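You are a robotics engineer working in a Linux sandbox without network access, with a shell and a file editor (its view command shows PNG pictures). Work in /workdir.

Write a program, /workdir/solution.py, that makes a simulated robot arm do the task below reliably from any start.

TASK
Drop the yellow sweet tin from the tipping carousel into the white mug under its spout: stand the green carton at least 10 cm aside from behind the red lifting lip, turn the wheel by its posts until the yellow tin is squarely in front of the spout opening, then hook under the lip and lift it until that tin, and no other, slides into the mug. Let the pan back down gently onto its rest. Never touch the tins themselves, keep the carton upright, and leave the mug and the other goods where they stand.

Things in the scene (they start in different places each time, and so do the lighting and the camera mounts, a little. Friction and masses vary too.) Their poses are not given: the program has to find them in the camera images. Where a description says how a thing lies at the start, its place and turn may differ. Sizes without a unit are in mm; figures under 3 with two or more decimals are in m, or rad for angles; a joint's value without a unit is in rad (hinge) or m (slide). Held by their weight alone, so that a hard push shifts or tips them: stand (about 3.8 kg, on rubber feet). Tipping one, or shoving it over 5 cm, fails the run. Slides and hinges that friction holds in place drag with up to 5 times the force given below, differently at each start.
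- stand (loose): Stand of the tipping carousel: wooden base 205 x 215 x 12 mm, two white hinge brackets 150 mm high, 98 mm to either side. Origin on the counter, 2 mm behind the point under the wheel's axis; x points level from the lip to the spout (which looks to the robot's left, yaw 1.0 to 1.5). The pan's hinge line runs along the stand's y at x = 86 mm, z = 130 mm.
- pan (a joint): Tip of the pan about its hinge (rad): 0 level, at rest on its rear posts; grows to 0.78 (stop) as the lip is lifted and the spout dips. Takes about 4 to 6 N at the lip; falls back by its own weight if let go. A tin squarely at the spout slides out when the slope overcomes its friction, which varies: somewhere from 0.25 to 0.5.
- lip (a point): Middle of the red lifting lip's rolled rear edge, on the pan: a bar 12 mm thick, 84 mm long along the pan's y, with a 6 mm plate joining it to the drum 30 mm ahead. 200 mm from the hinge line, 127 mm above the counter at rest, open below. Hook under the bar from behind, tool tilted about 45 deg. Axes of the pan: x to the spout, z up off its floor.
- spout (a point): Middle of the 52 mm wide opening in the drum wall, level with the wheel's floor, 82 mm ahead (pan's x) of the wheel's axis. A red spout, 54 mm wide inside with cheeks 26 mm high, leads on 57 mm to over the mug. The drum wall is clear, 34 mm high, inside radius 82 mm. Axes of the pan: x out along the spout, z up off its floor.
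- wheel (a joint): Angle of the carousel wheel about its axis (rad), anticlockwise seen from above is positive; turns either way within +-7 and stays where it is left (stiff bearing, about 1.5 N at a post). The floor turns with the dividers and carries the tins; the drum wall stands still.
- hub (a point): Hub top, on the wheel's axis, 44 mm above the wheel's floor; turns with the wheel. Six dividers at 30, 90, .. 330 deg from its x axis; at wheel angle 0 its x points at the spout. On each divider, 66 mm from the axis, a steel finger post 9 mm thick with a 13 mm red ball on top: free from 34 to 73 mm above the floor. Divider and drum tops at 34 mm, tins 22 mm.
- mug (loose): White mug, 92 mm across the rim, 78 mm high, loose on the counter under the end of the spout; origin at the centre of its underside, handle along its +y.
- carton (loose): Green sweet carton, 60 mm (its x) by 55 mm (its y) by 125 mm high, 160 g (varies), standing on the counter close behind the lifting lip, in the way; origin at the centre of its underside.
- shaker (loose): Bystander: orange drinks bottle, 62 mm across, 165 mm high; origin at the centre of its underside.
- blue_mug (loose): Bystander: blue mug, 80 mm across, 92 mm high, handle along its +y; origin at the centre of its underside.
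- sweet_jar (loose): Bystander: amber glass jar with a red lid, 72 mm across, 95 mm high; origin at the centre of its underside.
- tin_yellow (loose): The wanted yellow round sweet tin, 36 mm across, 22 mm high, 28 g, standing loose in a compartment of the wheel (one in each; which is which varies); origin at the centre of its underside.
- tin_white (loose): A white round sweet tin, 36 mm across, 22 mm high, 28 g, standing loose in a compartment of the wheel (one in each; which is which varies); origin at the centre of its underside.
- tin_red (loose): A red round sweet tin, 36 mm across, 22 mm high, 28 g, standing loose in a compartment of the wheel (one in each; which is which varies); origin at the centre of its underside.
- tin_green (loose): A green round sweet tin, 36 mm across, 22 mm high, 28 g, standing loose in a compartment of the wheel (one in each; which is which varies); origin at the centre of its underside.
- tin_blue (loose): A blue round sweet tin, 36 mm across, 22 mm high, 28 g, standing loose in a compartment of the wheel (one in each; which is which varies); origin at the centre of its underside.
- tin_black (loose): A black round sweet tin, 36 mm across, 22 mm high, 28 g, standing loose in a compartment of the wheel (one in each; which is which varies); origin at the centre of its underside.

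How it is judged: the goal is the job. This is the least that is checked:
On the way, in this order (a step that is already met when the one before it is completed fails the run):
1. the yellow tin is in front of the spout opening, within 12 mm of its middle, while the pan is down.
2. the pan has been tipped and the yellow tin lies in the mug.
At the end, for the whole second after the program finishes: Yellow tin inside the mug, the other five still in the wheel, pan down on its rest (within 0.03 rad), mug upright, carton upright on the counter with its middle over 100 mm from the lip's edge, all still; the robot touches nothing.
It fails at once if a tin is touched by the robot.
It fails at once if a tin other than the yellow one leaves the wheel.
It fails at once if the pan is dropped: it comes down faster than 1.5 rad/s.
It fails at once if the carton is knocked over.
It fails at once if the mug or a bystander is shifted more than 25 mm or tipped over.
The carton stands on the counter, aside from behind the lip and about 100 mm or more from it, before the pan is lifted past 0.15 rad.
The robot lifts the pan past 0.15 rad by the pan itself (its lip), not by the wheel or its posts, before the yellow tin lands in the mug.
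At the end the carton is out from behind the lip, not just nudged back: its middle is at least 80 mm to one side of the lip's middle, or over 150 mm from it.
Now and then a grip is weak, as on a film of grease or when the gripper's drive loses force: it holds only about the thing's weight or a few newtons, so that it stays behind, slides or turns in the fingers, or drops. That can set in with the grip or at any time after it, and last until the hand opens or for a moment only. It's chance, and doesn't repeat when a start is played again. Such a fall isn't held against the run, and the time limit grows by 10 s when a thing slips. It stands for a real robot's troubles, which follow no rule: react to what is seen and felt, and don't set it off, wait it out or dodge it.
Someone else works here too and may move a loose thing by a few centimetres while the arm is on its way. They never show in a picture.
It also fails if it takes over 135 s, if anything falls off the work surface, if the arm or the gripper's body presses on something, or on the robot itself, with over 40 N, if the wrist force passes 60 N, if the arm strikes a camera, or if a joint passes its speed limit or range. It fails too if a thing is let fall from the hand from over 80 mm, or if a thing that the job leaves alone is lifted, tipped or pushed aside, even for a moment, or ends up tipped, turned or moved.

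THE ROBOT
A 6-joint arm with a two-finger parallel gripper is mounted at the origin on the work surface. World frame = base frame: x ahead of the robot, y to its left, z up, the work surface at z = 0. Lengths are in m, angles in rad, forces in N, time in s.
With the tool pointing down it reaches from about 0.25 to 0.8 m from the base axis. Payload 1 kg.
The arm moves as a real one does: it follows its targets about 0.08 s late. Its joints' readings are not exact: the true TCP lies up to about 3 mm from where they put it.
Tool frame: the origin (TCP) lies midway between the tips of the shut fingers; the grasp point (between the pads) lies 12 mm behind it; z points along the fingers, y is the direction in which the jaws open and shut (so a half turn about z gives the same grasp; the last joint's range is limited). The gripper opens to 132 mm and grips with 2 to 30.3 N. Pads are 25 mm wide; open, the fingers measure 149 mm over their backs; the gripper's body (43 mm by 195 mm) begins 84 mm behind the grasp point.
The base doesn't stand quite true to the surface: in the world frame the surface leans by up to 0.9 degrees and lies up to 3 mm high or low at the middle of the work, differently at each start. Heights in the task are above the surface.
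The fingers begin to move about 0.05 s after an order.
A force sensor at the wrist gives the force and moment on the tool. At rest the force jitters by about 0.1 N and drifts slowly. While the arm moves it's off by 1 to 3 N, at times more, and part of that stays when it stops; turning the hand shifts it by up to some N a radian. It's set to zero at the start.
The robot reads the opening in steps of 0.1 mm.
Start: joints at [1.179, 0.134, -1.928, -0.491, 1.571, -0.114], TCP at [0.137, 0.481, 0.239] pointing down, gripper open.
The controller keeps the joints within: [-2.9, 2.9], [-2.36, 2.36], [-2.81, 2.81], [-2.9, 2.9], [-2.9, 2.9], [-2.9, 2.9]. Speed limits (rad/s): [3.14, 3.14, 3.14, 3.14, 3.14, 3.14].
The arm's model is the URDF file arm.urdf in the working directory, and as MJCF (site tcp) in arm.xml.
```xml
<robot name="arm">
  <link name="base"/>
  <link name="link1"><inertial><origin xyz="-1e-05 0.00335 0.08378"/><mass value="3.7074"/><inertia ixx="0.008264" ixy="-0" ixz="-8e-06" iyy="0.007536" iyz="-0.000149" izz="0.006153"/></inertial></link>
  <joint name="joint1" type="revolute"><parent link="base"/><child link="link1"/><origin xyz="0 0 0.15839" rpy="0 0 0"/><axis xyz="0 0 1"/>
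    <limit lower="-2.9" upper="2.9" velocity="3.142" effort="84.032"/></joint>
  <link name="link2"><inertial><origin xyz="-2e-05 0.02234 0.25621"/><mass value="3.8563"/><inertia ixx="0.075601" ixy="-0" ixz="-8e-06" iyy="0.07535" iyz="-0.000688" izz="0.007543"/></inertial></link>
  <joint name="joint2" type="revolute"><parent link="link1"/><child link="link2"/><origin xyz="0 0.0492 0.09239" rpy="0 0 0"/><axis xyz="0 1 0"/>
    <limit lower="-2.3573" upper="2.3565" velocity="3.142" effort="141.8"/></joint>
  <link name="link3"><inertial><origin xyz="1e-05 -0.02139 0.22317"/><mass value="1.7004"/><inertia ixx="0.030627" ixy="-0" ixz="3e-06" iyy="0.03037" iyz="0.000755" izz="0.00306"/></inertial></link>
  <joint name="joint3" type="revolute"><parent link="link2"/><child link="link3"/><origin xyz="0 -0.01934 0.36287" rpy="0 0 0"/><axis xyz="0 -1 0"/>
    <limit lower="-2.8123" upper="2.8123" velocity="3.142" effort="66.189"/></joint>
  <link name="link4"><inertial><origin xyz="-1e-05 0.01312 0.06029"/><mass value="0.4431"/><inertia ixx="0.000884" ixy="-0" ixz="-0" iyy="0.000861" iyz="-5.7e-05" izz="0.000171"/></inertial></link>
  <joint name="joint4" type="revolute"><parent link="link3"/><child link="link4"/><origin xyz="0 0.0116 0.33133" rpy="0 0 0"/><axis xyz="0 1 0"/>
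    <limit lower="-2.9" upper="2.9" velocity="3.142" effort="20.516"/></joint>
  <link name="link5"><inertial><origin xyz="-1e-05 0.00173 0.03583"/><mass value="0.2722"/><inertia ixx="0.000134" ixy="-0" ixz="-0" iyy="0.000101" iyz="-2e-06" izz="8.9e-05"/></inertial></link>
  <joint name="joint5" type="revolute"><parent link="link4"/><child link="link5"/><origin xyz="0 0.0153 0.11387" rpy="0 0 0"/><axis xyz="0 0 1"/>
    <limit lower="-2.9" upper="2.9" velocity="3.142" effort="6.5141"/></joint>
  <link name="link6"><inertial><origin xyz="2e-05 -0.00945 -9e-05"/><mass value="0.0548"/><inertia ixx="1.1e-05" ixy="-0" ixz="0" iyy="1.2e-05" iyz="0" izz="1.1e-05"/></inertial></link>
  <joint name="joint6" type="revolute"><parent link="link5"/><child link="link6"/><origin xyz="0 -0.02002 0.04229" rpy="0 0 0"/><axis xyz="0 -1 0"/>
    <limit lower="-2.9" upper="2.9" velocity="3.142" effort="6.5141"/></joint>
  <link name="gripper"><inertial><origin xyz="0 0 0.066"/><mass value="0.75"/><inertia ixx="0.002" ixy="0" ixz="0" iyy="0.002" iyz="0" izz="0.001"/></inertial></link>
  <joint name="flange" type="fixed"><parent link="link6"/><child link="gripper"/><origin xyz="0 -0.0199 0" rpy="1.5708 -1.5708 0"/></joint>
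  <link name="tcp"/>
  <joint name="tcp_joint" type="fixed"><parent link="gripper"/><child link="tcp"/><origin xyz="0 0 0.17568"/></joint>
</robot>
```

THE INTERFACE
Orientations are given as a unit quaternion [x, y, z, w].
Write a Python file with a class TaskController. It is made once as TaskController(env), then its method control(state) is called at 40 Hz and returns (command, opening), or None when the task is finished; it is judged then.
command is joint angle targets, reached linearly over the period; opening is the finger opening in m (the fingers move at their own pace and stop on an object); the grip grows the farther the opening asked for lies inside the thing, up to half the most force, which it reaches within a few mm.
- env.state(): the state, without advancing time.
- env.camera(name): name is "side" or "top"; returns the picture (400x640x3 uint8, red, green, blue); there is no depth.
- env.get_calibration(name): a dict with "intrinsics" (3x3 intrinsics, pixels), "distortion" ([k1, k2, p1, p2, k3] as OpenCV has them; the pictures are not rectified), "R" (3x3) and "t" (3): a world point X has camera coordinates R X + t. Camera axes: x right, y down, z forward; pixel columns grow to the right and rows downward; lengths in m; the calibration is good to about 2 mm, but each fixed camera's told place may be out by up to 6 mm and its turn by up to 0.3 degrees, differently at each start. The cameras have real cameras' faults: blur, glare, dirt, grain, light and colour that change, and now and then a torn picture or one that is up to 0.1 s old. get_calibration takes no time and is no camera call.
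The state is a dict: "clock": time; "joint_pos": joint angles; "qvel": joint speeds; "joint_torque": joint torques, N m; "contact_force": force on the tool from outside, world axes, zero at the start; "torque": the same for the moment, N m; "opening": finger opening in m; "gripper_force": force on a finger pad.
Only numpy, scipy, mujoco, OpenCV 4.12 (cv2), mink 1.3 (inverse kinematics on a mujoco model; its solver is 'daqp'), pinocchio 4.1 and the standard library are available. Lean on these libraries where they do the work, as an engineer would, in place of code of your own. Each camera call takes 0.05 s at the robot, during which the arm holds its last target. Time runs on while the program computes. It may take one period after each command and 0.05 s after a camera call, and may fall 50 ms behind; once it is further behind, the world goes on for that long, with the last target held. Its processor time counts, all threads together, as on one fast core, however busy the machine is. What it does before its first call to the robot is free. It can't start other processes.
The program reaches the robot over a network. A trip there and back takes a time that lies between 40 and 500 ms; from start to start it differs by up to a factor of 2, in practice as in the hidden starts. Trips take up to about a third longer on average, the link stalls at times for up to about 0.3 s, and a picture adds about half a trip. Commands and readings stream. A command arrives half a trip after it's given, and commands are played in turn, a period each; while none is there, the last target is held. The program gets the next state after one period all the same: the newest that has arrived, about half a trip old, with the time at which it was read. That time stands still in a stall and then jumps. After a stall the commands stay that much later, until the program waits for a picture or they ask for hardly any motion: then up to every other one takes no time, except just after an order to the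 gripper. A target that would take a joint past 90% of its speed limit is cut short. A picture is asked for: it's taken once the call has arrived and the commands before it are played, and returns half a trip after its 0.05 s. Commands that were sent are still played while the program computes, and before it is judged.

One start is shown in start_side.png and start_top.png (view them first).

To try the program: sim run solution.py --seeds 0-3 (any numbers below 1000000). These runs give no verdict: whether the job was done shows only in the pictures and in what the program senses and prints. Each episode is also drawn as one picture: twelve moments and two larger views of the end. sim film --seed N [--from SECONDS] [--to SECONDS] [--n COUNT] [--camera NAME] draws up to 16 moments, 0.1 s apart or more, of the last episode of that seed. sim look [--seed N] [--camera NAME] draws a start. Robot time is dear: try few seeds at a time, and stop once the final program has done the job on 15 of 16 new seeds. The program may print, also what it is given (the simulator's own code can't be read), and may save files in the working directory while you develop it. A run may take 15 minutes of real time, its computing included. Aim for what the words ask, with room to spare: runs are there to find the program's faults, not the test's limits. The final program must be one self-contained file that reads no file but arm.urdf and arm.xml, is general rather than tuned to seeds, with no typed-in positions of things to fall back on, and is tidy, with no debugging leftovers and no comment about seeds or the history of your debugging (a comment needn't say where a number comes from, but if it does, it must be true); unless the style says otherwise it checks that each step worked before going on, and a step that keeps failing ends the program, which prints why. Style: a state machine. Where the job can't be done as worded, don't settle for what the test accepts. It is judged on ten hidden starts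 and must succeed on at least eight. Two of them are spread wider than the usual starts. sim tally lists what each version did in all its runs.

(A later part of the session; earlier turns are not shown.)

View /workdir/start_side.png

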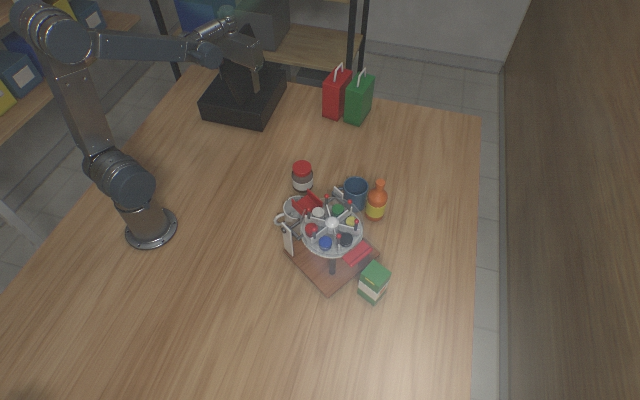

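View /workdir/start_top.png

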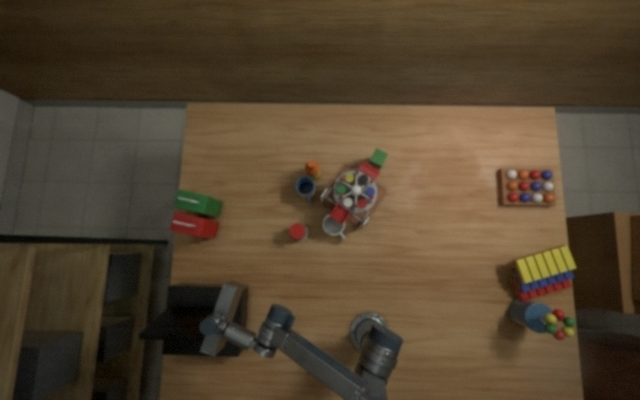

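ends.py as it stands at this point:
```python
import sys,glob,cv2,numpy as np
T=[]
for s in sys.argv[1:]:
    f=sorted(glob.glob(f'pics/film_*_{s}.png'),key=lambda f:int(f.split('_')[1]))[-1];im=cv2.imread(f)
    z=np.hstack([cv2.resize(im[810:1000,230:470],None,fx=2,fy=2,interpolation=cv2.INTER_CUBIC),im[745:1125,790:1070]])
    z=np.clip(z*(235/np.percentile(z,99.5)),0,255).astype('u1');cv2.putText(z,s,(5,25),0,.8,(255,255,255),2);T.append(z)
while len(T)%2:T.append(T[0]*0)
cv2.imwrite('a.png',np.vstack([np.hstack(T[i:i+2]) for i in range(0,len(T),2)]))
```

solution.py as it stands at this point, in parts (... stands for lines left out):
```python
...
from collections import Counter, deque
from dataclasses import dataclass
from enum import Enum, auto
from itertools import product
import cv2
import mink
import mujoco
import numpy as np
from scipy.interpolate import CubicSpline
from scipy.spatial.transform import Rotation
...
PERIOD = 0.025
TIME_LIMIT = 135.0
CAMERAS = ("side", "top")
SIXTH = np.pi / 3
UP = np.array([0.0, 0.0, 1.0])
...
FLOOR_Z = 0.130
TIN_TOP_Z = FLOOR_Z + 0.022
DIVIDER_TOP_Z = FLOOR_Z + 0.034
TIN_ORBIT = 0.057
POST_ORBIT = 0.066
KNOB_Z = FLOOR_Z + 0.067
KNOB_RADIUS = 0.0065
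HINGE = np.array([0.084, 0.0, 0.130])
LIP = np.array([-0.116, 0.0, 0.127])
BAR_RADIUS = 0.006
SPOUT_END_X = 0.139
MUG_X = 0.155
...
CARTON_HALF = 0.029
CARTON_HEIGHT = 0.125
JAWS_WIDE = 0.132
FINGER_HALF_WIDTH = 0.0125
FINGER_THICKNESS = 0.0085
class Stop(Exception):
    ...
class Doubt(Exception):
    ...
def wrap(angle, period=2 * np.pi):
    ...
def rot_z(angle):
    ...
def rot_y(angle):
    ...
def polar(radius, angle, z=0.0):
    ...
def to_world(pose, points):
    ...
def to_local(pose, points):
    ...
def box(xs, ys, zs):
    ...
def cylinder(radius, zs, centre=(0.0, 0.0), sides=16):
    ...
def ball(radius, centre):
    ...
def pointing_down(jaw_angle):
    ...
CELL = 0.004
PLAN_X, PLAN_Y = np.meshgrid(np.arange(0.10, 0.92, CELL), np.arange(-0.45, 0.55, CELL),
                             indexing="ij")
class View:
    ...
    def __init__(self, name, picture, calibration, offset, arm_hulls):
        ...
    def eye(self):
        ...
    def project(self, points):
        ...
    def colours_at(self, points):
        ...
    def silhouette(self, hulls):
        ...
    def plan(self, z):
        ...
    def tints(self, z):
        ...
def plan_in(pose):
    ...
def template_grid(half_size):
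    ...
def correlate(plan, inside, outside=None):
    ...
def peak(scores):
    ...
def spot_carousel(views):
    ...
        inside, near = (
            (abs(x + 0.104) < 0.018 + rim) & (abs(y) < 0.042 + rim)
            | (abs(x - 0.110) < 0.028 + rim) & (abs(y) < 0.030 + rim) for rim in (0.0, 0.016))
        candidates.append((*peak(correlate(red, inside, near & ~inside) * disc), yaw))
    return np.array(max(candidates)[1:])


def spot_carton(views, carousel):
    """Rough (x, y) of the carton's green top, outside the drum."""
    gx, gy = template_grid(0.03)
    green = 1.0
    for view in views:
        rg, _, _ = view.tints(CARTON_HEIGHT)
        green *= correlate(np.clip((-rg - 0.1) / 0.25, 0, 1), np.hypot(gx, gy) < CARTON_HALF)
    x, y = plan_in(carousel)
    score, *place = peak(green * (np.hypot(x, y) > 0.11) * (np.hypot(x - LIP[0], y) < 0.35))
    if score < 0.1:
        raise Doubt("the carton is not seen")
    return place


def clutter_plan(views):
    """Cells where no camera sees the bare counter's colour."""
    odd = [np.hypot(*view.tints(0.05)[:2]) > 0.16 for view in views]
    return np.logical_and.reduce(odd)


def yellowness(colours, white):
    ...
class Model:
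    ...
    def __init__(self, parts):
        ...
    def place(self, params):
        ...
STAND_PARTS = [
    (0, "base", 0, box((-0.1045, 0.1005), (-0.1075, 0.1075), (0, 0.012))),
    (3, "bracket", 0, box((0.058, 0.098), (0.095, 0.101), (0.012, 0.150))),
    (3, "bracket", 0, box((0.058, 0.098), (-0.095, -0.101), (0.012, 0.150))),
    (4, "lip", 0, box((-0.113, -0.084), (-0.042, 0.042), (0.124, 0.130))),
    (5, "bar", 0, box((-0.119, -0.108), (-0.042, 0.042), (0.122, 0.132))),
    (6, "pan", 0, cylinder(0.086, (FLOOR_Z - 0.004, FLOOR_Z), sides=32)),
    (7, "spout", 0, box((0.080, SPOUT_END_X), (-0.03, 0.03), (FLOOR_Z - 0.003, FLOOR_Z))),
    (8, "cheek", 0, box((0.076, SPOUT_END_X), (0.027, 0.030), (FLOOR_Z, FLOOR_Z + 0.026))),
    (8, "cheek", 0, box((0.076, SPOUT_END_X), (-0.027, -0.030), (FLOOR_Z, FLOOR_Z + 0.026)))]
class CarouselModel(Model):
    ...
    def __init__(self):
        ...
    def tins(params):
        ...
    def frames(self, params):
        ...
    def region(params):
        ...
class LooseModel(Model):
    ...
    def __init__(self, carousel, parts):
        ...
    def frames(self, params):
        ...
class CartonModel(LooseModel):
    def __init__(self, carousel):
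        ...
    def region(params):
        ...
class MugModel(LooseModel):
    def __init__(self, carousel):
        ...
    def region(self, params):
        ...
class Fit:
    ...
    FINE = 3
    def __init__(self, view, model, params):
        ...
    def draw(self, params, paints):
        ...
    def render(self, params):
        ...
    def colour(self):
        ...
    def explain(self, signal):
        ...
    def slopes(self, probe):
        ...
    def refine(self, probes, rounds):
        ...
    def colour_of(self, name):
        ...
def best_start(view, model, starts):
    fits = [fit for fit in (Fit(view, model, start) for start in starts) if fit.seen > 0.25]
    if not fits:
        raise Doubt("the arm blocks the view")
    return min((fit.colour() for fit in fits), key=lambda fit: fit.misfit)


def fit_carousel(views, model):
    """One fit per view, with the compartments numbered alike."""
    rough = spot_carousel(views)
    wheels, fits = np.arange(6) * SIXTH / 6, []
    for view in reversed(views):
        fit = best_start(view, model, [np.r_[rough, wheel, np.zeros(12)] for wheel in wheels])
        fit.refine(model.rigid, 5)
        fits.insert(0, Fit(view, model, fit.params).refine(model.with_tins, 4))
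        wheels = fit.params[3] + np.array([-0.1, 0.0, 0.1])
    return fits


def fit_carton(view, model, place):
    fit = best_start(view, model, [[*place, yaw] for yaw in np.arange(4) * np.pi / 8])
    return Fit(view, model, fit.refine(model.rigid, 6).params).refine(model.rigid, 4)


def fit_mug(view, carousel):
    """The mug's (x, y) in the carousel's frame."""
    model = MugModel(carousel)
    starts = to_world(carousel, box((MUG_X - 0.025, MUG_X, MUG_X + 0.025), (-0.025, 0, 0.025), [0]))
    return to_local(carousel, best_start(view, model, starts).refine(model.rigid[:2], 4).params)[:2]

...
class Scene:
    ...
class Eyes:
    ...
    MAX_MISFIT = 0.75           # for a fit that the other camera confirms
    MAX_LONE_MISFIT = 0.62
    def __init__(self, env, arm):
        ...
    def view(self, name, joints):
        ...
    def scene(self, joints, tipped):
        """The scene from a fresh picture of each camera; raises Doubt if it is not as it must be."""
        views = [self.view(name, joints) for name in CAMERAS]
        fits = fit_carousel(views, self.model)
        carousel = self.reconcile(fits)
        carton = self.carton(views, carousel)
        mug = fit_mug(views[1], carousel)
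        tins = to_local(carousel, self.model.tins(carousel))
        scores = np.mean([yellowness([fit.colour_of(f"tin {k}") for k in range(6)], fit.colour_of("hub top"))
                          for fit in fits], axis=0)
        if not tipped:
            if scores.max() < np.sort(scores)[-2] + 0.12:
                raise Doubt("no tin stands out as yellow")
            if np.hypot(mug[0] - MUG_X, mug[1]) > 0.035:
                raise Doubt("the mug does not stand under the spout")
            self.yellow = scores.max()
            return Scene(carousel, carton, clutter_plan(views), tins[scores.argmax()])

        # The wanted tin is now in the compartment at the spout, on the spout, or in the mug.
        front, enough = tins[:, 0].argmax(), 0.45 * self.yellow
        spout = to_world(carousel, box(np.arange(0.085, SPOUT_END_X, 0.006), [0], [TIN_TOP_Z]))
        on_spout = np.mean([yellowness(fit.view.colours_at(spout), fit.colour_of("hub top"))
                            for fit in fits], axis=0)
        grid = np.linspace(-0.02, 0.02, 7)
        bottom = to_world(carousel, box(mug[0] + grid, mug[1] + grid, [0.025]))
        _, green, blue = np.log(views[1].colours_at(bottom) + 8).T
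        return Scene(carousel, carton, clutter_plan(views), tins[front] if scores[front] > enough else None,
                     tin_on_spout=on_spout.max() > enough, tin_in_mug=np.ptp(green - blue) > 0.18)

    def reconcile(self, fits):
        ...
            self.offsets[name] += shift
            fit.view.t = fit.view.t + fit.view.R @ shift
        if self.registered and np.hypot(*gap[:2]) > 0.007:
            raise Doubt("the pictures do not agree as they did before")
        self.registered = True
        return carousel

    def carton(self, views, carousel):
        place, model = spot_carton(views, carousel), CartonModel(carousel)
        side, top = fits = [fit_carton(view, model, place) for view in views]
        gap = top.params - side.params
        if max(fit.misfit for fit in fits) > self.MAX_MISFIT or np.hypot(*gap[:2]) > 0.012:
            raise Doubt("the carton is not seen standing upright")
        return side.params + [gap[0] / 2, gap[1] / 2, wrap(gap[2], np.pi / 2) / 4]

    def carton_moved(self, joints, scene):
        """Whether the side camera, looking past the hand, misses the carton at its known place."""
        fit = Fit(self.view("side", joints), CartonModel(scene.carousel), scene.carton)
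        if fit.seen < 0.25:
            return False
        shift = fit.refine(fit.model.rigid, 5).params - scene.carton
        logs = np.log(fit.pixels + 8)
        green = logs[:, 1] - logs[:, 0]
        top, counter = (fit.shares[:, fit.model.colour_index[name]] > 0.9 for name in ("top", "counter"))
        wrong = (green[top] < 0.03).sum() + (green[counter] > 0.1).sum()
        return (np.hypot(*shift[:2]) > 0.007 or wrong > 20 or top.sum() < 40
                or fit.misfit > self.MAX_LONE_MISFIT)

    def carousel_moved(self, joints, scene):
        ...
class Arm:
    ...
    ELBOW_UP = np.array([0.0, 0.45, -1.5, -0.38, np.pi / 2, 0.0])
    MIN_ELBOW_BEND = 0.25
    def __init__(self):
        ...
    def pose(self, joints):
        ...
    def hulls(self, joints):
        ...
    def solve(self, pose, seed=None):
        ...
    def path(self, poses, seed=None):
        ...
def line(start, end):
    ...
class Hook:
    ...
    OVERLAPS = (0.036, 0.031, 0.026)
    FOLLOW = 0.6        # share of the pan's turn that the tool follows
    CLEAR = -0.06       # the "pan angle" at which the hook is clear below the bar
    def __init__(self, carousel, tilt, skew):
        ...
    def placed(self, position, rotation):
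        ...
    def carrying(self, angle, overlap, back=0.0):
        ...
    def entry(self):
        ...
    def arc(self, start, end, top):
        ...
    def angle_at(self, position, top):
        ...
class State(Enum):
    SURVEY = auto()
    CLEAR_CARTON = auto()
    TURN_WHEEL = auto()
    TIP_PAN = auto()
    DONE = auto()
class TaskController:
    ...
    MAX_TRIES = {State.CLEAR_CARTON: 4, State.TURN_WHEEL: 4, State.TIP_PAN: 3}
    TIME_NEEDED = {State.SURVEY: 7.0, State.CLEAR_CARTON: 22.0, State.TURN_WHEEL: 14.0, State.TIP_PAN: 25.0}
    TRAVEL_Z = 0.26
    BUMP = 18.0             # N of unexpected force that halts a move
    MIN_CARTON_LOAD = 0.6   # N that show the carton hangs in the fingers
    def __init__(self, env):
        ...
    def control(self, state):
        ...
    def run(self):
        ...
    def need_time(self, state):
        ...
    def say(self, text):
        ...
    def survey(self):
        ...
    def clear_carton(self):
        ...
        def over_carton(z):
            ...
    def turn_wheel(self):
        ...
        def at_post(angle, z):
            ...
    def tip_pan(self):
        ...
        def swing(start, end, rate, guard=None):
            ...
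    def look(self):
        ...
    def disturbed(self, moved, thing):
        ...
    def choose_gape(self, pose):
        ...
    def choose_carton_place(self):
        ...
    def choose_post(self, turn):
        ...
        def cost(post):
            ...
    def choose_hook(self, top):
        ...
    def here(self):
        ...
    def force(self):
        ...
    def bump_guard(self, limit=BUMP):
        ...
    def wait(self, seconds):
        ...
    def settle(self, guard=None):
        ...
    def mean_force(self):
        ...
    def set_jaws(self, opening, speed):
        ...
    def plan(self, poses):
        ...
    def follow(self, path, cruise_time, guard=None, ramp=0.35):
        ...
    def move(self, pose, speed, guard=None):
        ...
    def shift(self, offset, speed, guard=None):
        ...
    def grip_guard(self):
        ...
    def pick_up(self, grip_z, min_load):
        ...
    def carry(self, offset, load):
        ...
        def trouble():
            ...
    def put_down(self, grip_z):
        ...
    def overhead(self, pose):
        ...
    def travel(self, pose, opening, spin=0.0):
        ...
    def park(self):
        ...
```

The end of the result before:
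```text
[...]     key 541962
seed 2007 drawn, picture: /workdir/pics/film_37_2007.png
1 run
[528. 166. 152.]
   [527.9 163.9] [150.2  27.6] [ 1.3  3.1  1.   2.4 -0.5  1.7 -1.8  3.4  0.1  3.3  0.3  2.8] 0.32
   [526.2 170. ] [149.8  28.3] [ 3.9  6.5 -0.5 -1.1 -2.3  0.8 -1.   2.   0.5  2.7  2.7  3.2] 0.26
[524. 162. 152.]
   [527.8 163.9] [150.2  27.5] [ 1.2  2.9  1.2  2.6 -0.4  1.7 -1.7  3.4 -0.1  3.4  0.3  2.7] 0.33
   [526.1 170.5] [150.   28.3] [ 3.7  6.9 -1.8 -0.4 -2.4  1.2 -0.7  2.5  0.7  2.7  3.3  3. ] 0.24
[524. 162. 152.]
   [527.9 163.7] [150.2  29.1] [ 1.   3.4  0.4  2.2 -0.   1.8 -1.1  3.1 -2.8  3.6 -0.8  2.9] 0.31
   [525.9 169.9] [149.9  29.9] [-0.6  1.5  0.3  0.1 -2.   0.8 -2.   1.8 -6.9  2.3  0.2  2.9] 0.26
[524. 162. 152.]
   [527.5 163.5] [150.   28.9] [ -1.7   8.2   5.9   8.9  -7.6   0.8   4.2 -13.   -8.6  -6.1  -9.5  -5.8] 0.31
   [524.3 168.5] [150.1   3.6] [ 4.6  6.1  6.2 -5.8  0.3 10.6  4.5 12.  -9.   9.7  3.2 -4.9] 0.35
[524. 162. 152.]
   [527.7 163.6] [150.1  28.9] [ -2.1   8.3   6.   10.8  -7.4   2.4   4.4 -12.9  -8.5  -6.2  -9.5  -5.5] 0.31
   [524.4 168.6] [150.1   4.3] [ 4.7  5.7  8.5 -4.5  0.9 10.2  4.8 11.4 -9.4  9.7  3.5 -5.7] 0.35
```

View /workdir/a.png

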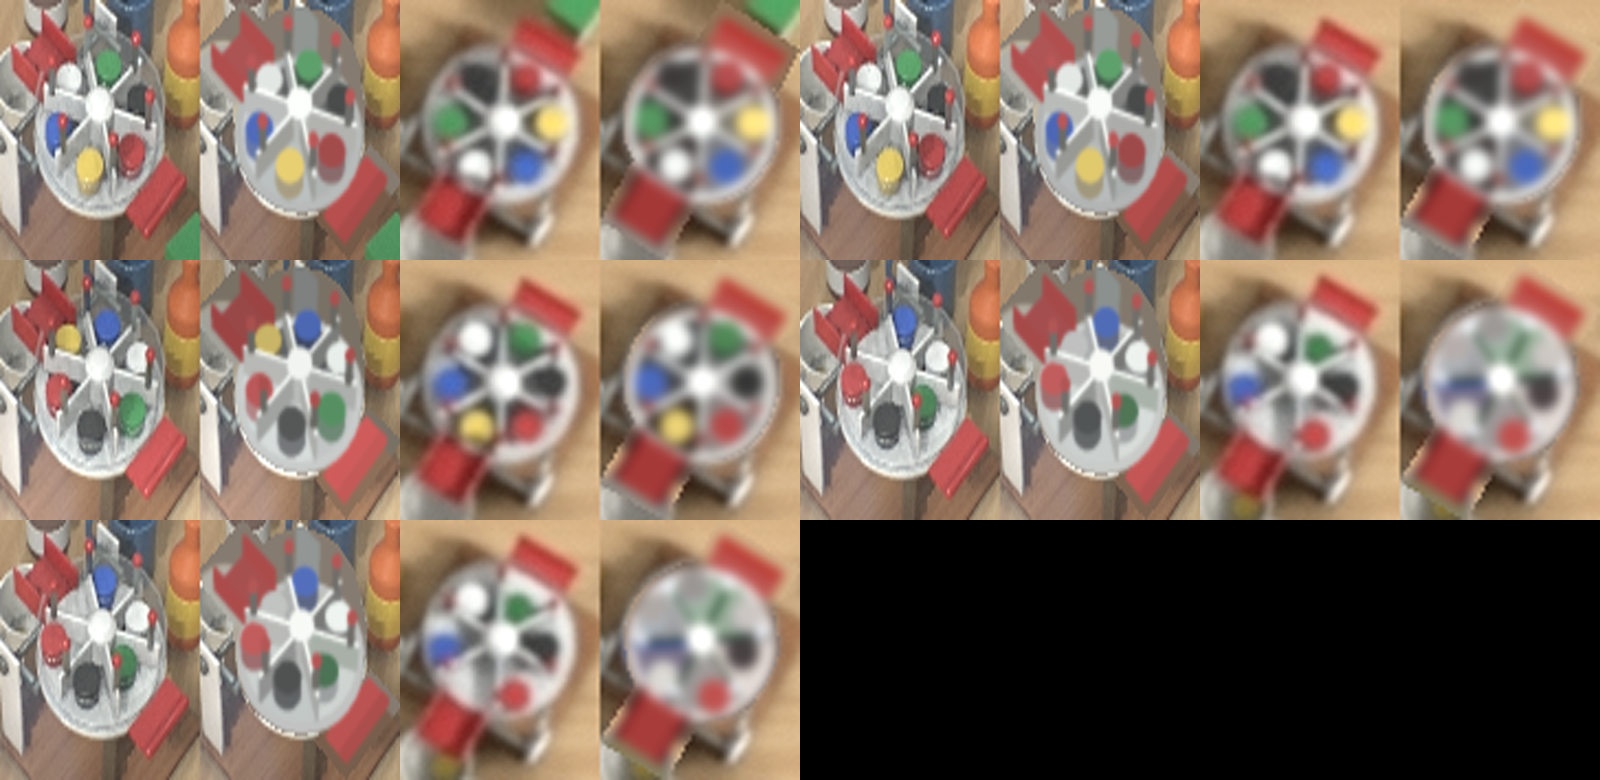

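```bash
cd /workdir; python - <<'E'
s=open('solution.py').read()
i=s.index('def fit_carousel');j=s.index('def fit_carton')
s=s[:i]+'''def fit_carousel(views, model):
    """One fit per view.  Each view in turn proposes the wheel's angle, and the best pair is kept."""
    rough = spot_carousel(views)

    def polish(view, params):
        params = Fit(view, model, params).refine(model.rigid, 5).params
        return Fit(view, model, params).refine(model.with_tins, 4)

    starts = [np.r_[rough, wheel, np.zeros(12)] for wheel in np.arange(6) * SIXTH / 6]
    pairs = []
    for lead in views:
        first = polish(lead, best_start(lead, model, starts).params)
        pairs.append([first if view is lead else polish(view, np.r_[rough[:2], first.params[2:]])
                      for view in views])
    return min(pairs, key=lambda pair: sum(fit.misfit for fit in pair))


'''+s[j:]
open('solution.py','w').write(s)
E
cat > t9.py <<'E'
from solution import *
import solution as S,pickle,glob
from multiprocessing import Pool
class Env:
    def __init__(s,P,cal,deg):s.P=P;s.cal=cal;s.i=0;s.deg=deg
    def camera(s,n):
        s.i+=1;return s.deg(s.P[s.i-1][2])
    def get_calibration(s,n):return s.cal[n]
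rng=np.random.default_rng(0)
u=lambda x:np.clip(x,0,255).astype('u1')
D={'plain':lambda p:p,'dark':lambda p:u(p*.4+rng.normal(0,3,p.shape)),'bright':lambda p:u(p*1.4),'haze':lambda p:u(p*.55+70),'warm':lambda p:u(p*[1.1,1,.82]),'cold':lambda p:u(p*[.87,1,1.15])}
def one(a):
    f,dn=a;d=pickle.load(open(f,'rb'));out=[]
    P=d['pics'] if 'pics' in d else [(0,c,d[c][0],d['st']['joint_pos']) for c in CAMERAS]
    e=Env(P,d['cal'],D[dn]);E=Eyes(e,Arm());k=[i-1 for i,p in enumerate(P) if p[1]=='top']
    if '541962' in f:k=k[:4]
    for i in k:
        e.i=i
        try:
            s=E.scene(P[i][3],i>0 and i==k[-1]);out.append(np.r_[s.carousel[:2],s.carton[:2],s.tin[:2] if s.tin is not None else (9,9),s.tin_on_spout])
        except Doubt as x:out.append(str(x))
        except TypeError:out.append('no ref')
    return out
F=sorted(glob.glob('data/*.pkl'));J=[(f,n) for f in F for n in D]
R=dict(zip(J,Pool(4).map(one,J)))
for n in D:
    bad=[];tot=0;w=0
    for f in F:
        for i,(a,b) in enumerate(zip(R[f,n],R[f,'plain'])):
            tot+=1
            if isinstance(a,str):bad.append((f[5:-4],i,a))
            elif not isinstance(b,str):
                if abs(a-b).max()>.004:bad.append((f[5:-4],i,((a-b)*1e3).round().tolist()))
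    print(n,tot,bad)
print([R[f,'plain'][-1][4] for f in F if 'r_' in f])
E
time OMP_NUM_THREADS=1 python t9.py
```

```text
plain 73 []
dark 73 []
bright 73 [('r_554130', 1, 'the carton is not seen standing upright'), ('s11', 0, 'the mug does not stand under the spout')]
haze 73 [('r_560933', 0, 'no tin stands out as yellow'), ('r_560933', 3, 'no tin stands out as yellow'), ('r_560933', 4, 'no tin stands out as yellow')]
warm 73 []
cold 73 []
[np.float64(9.0), np.float64(9.0), np.float64(9.0), np.float64(9.0), np.float64(9.0), np.float64(9.0), np.float64(9.0), np.float64(9.0), np.float64(9.0), np.float64(9.0), np.float64(9.0), np.float64(9.0), np.float64(9.0)]

real	4m29.926s
user	16m23.349s
sys	0m1.260s
```

```bash
cd /workdir; python - <<'E'
s=open('solution.py').read()
def rep(a,b,n=1):
    global s
    assert s.count(a)==n,(s.count(a),a)
    s=s.replace(a,b)
rep('[-2] + 0.12','[-2] + 0.06')
rep('''        mug = fit_mug(views[1], carousel)
''','')
rep('''if np.hypot(mug[0] - MUG_X, mug[1]) > 0.035:''','''if all(np.hypot(*fit_mug(view, carousel) - [MUG_X, 0]) > 0.035 for view in reversed(views)):''')
rep('''        grid = np.linspace(-0.02, 0.02, 7)
''','''        mug, grid = fit_mug(views[1], carousel), np.linspace(-0.02, 0.02, 7)
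''')
rep('''        if max(fit.misfit for fit in fits) > self.MAX_MISFIT or np.hypot(*gap[:2]) > 0.012:
            raise Doubt("the carton is not seen standing upright")
        return side.params + [gap[0] / 2, gap[1] / 2, wrap(gap[2], np.pi / 2) / 4]
''','''        if max(fit.misfit for fit in fits) < self.MAX_MISFIT and np.hypot(*gap[:2]) < 0.012:
            return side.params + [gap[0] / 2, gap[1] / 2, wrap(gap[2], np.pi / 2) / 4]
        better = min(fits, key=lambda fit: fit.misfit)
        if better.misfit > 0.35:
            raise Doubt("the carton is not seen standing upright")
        return better.params
''')
open('solution.py','w').write(s)
E
sed -i "s/^def one(a):/D={k:D[k] for k in('plain','bright','haze')}\ndef one(a):/; s/^F=sorted(glob.glob('data\/\*.pkl'))/F=[f'data\/{n}.pkl' for n in('r_554130','s11','r_560933','r_541962')]/" t9.py; OMP_NUM_THREADS=1 python t9.py; awk 'length>115' solution.py; md5sum solution.py
sim run solution.py --seeds 3000-3007 | grep -v -E "drawn|printed"; python ends.py $(seq 3000 3007)
```

View /workdir/a.png

```text
plain 15 []
bright 15 [('r_554130', 1, [0.0, -0.0, 71.0, 491.0, -1.0, -1.0, 0.0]), ('s11', 0, [1.0, 1.0, -1.0, 1.0, -1.0, 5.0, 0.0])]
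haze 15 []
[np.float64(9.0), np.float64(9.0), np.float64(9.0)]
3953c3402dc98b047294c26b44f254c9  solution.py
seed 3000: ran (69.45 s, 1.91 s of it while the program computed)
  peaks (forces smoothed over 0.04 s; joint_speed as a share of its limit): {'wrist_N': 9.43, 'joint_speed': 0.46}
    [  1.5 s] carton 5 mm aside, yellow tin at [-30. -50.] mm
    [ 10.8 s] carton gripped at 55.0 mm, load 1.0 N
    [ 25.0 s] carton 179 mm aside, yellow tin at [-30. -49.] mm
    [ 25.0 s] turning the wheel by 121 deg
    [ 41.6 s] carton 179 mm aside, yellow tin at [57.  1.] mm
    [ 41.6 s] hooking the lip with the tool tilted 45 deg and skewed -12 deg
    [ 51.5 s] the lip bears 5.4 N on the hook
    [ 67.8 s] carton 179 mm aside, yellow tin out of the wheel
    [ 67.8 s] done: the yellow tin lies in the mug
seed 3001: ran (67.82 s, 2.04 s of it while the program computed)
  peaks (forces smoothed over 0.04 s; joint_speed as a share of its limit): {'wrist_N': 7.27, 'joint_speed': 0.46}
    [  1.4 s] carton 3 mm aside, yellow tin at [-32. -50.] mm
    [ 10.3 s] carton gripped at 55.0 mm, load 1.4 N
    [ 24.2 s] carton 182 mm aside, yellow tin at [-31. -50.] mm
    [ 24.2 s] turning the wheel by 122 deg
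    [ 40.2 s] carton 181 mm aside, yellow tin at [58.  4.] mm
    [ 40.2 s] hooking the lip with the tool tilted 41 deg and skewed -30 deg
    [ 50.1 s] the lip bears 4.7 N on the hook
    [ 66.2 s] carton 182 mm aside, yellow tin out of the wheel
    [ 66.2 s] done: the yellow tin lies in the mug
seed 3002: ran (65.36 s, 1.9 s of it while the program computed)
  peaks (forces smoothed over 0.04 s; joint_speed as a share of its limit): {'wrist_N': 7.87, 'joint_speed': 0.45}
    [  1.2 s] carton 0 mm aside, yellow tin at [ 28. -51.] mm
    [ 10.0 s] carton gripped at 55.0 mm, load 2.6 N
    [ 24.4 s] carton 182 mm aside, yellow tin at [ 28. -51.] mm
    [ 24.4 s] turning the wheel by 61 deg
    [ 38.3 s] carton 182 mm aside, yellow tin at [58. -3.] mm
    [ 38.3 s] hooking the lip with the tool tilted 45 deg and skewed 0 deg
    [ 48.0 s] the lip bears 4.6 N on the hook
    [ 63.8 s] carton 182 mm aside, yellow tin out of the wheel
    [ 63.8 s] done: the yellow tin lies in the mug
seed 3003: ran (66.83 s, 1.93 s of it while the program computed)
  peaks (forces smoothed over 0.04 s; joint_speed as a share of its limit): {'wrist_N': 13.71, 'joint_speed': 0.46}
    [  1.4 s] carton 4 mm aside, yellow tin at [ 28. -49.] mm
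    [ 10.5 s] carton gripped at 55.0 mm, load 2.0 N
    [ 24.6 s] carton 183 mm aside, yellow tin at [ 28. -48.] mm
    [ 24.6 s] turning the wheel by 60 deg
    [ 39.3 s] carton 183 mm aside, yellow tin at [58.  3.] mm
    [ 39.3 s] hooking the lip with the tool tilted 45 deg and skewed 0 deg
    [ 49.1 s] the lip bears 4.1 N on the hook
    [ 65.2 s] carton 184 mm aside, yellow tin out of the wheel
    [ 65.2 s] done: the yellow tin lies in the mug
seed 3004: ran (67.09 s, 1.91 s of it while the program computed)
  peaks (forces smoothed over 0.04 s; joint_speed as a share of its limit): {'wrist_N': 7.45, 'joint_speed': 0.45}
    [  1.2 s] carton 16 mm aside, yellow tin at [-30. -49.] mm
    [  9.9 s] carton gripped at 55.1 mm, load 1.9 N
    [ 23.7 s] carton 180 mm aside, yellow tin at [-30. -49.] mm
    [ 23.7 s] turning the wheel by 122 deg
    [ 39.6 s] carton 180 mm aside, yellow tin at [57.  2.] mm
    [ 39.6 s] hooking the lip with the tool tilted 45 deg and skewed -12 deg
    [ 49.4 s] the lip bears 4.8 N on the hook
    [ 65.5 s] carton 179 mm aside, yellow tin out of the wheel
    [ 65.5 s] done: the yellow tin lies in the mug
seed 3005: ran (65.89 s, 2.02 s of it while the program computed)
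  peaks (forces smoothed over 0.04 s; joint_speed as a share of its limit): {'wrist_N': 7.06, 'joint_speed': 0.45}
    [  1.2 s] carton 9 mm aside, yellow tin at [-29.  50.] mm
    [  9.8 s] carton gripped at 55.0 mm, load 2.1 N
    [ 23.7 s] carton 185 mm aside, yellow tin at [-29.  49.] mm
    [ 23.7 s] turning the wheel by -121 deg
    [ 39.1 s] carton 186 mm aside, yellow tin at [56. -4.] mm
    [ 39.1 s] hooking the lip with the tool tilted 43 deg and skewed -22 deg
    [ 48.6 s] the lip bears 4.3 N on the hook
    [ 64.4 s] carton 185 mm aside, yellow tin out of the wheel
    [ 64.4 s] done: the yellow tin lies in the mug
seed 3006: ran (78.49 s, 5.96 s of it while the program computed)
  peaks (forces smoothed over 0.04 s; joint_speed as a share of its limit): {'wrist_N': 9.15, 'joint_speed': 0.45}
    [  1.4 s] carton 10 mm aside, yellow tin at [ 28. -49.] mm
    [ 10.6 s] carton gripped at 55.0 mm, load 2.6 N
    [ 23.6 s] the carton is not seen standing upright; looking again
    [ 25.2 s] the carton is not seen standing upright; looking again
    [ 28.3 s] carton 188 mm aside, yellow tin at [ 28. -49.] mm
    [ 28.3 s] turning the wheel by 60 deg
    [ 42.8 s] carton 187 mm aside, yellow tin at [58. -0.] mm
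    [ 42.8 s] hooking the lip with the tool tilted 43 deg and skewed -22 deg
    [ 52.8 s] the lip bears 4.4 N on the hook
    [ 67.5 s] the carton is not seen standing upright; looking again
    [ 69.1 s] the carton is not seen standing upright; looking again
    [ 70.7 s] the carton is not seen standing upright; looking again
    [ 72.2 s] the carton is not seen standing upright; looking again
    [ 73.9 s] the carton is not seen standing upright; looking again
    [ 75.5 s] stopped: the carton is not seen standing upright
seed 3007: ran (72.73 s, 1.93 s of it while the program computed)
  peaks (forces smoothed over 0.04 s; joint_speed as a share of its limit): {'wrist_N': 12.28, 'joint_speed': 0.45}
    [  1.7 s] carton 3 mm aside, yellow tin at [-28.  48.] mm
    [ 11.3 s] carton gripped at 55.0 mm, load 1.1 N
    [ 26.3 s] carton 179 mm aside, yellow tin at [-28.  48.] mm
    [ 26.3 s] turning the wheel by -120 deg
    [ 43.5 s] carton 179 mm aside, yellow tin at [57.  0.] mm
    [ 43.5 s] hooking the lip with the tool tilted 43 deg and skewed -22 deg
    [ 54.3 s] the lip bears 5.7 N on the hook
    [ 71.0 s] carton 179 mm aside, yellow tin out of the wheel
    [ 71.0 s] done: the yellow tin lies in the mug
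8 run
```

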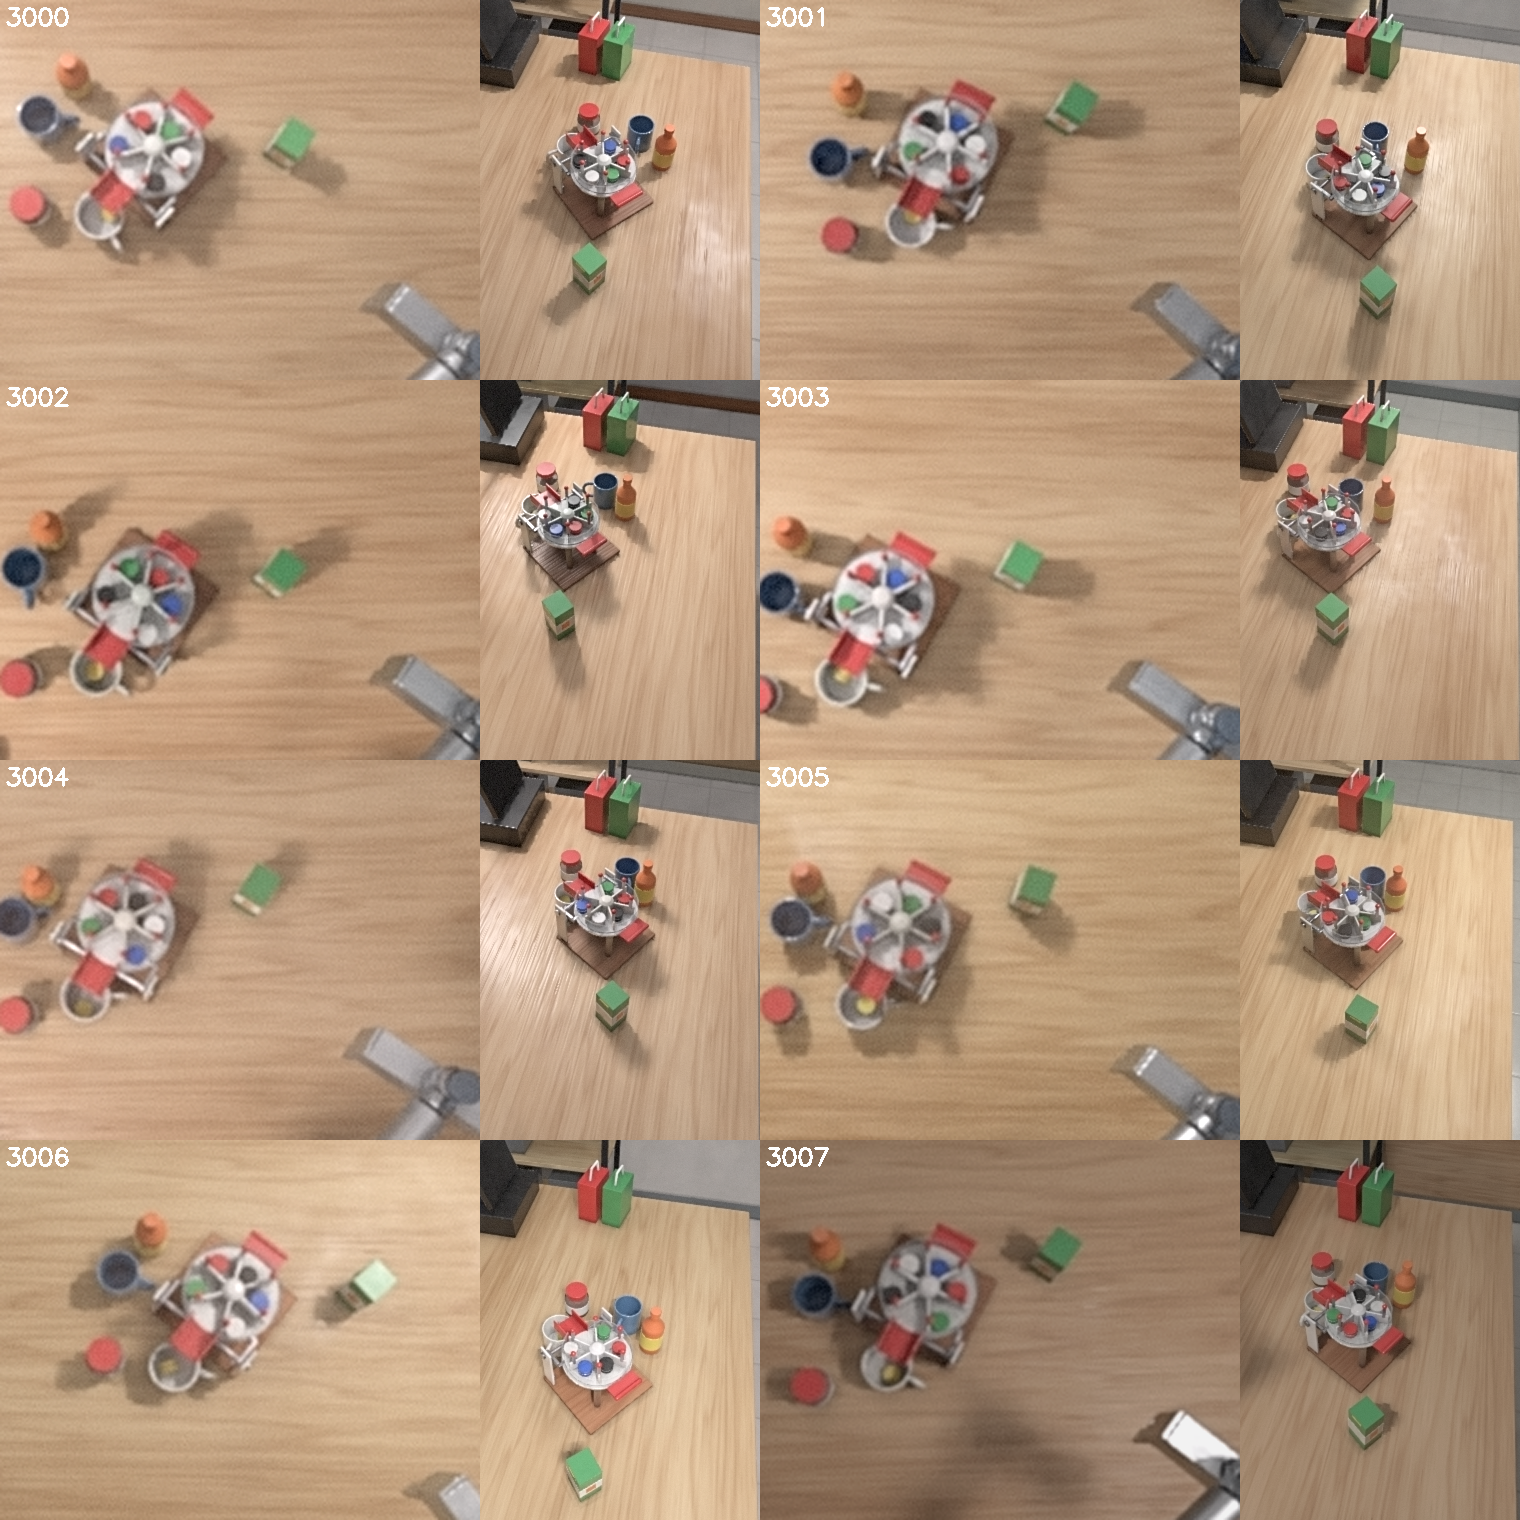

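```bash
cd /workdir; python - <<'E'
s=open('solution.py').read()
def rep(a,b,n=1):
    global s
    assert s.count(a)==n,(s.count(a),a)
    s=s.replace(a,b)
def between(a,b,new):
    global s
    i=s.index(a);j=s.index(b,i);s=s[:i]+new+s[j:]
between('def spot_carton','def clutter_plan','''def spot_carton(views, carousel):
    """Rough (x, y) of the carton's green top, outside the drum.  Glare may hide it from one camera."""
    disc = np.hypot(*template_grid(0.03)) < CARTON_HALF
    green = 0.0
    for view in views:
        rg, gb, counter = view.tints(CARTON_HEIGHT)
        not_blue = gb > -counter[1] - 0.05
        green += correlate(np.clip((-rg - 0.1) / 0.25, 0, 1) * not_blue, disc)
    x, y = plan_in(carousel)
    score, *place = peak(green * (np.hypot(x, y) > 0.11) * (np.hypot(x - LIP[0], y) < 0.3))
    if score < 0.7:
        raise Doubt("the carton is not seen")
    return place


''')
between('    def carton(self, views','    def carton_moved','''    def carton(self, views, carousel):
        """The carton's pose from both cameras, or from one that shows it clearly on its own."""
        place, model = spot_carton(views, carousel), CartonModel(carousel)
        side, top = fits = [fit_carton(view, model, place) for view in views]
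        gap = top.params - side.params
        if max(fit.misfit for fit in fits) < self.MAX_MISFIT and np.hypot(*gap[:2]) < 0.012:
            return side.params + [gap[0] / 2, gap[1] / 2, wrap(gap[2], np.pi / 2) / 4]
        for fit in sorted(fits, key=lambda fit: fit.misfit):
            red, green, blue = fit.colour_of("top")
            if fit.misfit < 0.42 and green > 1.15 * max(red, blue):
                return fit.params
        raise Doubt("the carton is not seen standing upright")

''')
open('solution.py','w').write(s)
E
cat solution.py devtail.py > dev.py; sim run dev.py --seeds 3006-3006 | tee r.log | grep -v drawn
cat > t10.py <<'E'
from solution import *
import solution as S,pickle,glob
from multiprocessing import Pool
rng=np.random.default_rng(0)
u=lambda x:np.clip(x,0,255).astype('u1')
def one(f):
    d=pickle.load(open(f,'rb'));A=Arm();out=[]
    P=d['pics'] if 'pics' in d else [(0,c,d[c][0],d['st']['joint_pos']) for c in CAMERAS]
    k=[i-1 for i,p in enumerate(P) if p[1]=='top'][:2];E=Eyes(None,A)
    for i in k:
        mk=lambda g,w=None:[View(p[1],u(g(p[2].astype(float))),d['cal'][p[1]],E.offsets[p[1]].copy(),A.hulls(p[3])) for p in P[i:i+2]]
        V=mk(lambda p:p);car=E.reconcile(fit_carousel(V,E.model));ref=E.carton(V,car)
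        T={'bright':lambda p:p*1.4,'dark':lambda p:p*.4+rng.normal(0,3,p.shape),'haze':lambda p:p*.55+70,'warm':lambda p:p*[1.1,1,.82],'cold':lambda p:p*[.87,1,1.15]}
        cases={n:mk(g) for n,g in T.items()}
        for c in(0,1):
          for amt in(90,200):
            V=mk(lambda p:p);m=V[c].silhouette([to_world(ref,box((-.029,.029),(-.029,.029),[.125]))]).astype('f4')
            V[c].rgb=np.clip(V[c].rgb+amt*cv2.GaussianBlur(m,(0,0),V[c].blur)[...,None],0,255);cases[f'glare{c}_{amt}']=V
        for n,V in cases.items():
            try:
                r=E.carton(V,car)-ref;e=np.hypot(*r[:2]);a=abs(wrap(r[2],np.pi/2))
                if e>.006 or a>.15:out.append((f,i,n,round(e*1e3),round(a,2)))
            except Doubt as x:out.append((f,i,n,str(x)))
    return len(k),out
R=Pool(4).map(one,sorted(glob.glob('data/*.pkl')));print(sum(r[0] for r in R),'looks x 9')
for r in R:
    for o in r[1]:print(o)
E
OMP_NUM_THREADS=1 python t10.py
```

```text
seed 3006: ran (67.55 s, 1.92 s of it while the program computed)
  peaks (forces smoothed over 0.04 s; joint_speed as a share of its limit): {'wrist_N': 9.36, 'joint_speed': 0.46}
  printed:
    [  1.3 s] carton 10 mm aside, yellow tin at [ 28. -49.] mm
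    [ 10.5 s] carton gripped at 55.0 mm, load 2.5 N
    [ 25.1 s] carton 188 mm aside, yellow tin at [ 28. -49.] mm
    [ 25.1 s] turning the wheel by 60 deg
    [ 39.7 s] carton 187 mm aside, yellow tin at [58. -1.] mm
    [ 39.7 s] hooking the lip with the tool tilted 43 deg and skewed -22 deg
    [ 49.7 s] the lip bears 4.6 N on the hook
    [ 66.0 s] carton 188 mm aside, yellow tin out of the wheel
    [ 66.0 s] done: the yellow tin lies in the mug
    key 545323
1 run
44 looks x 9
```

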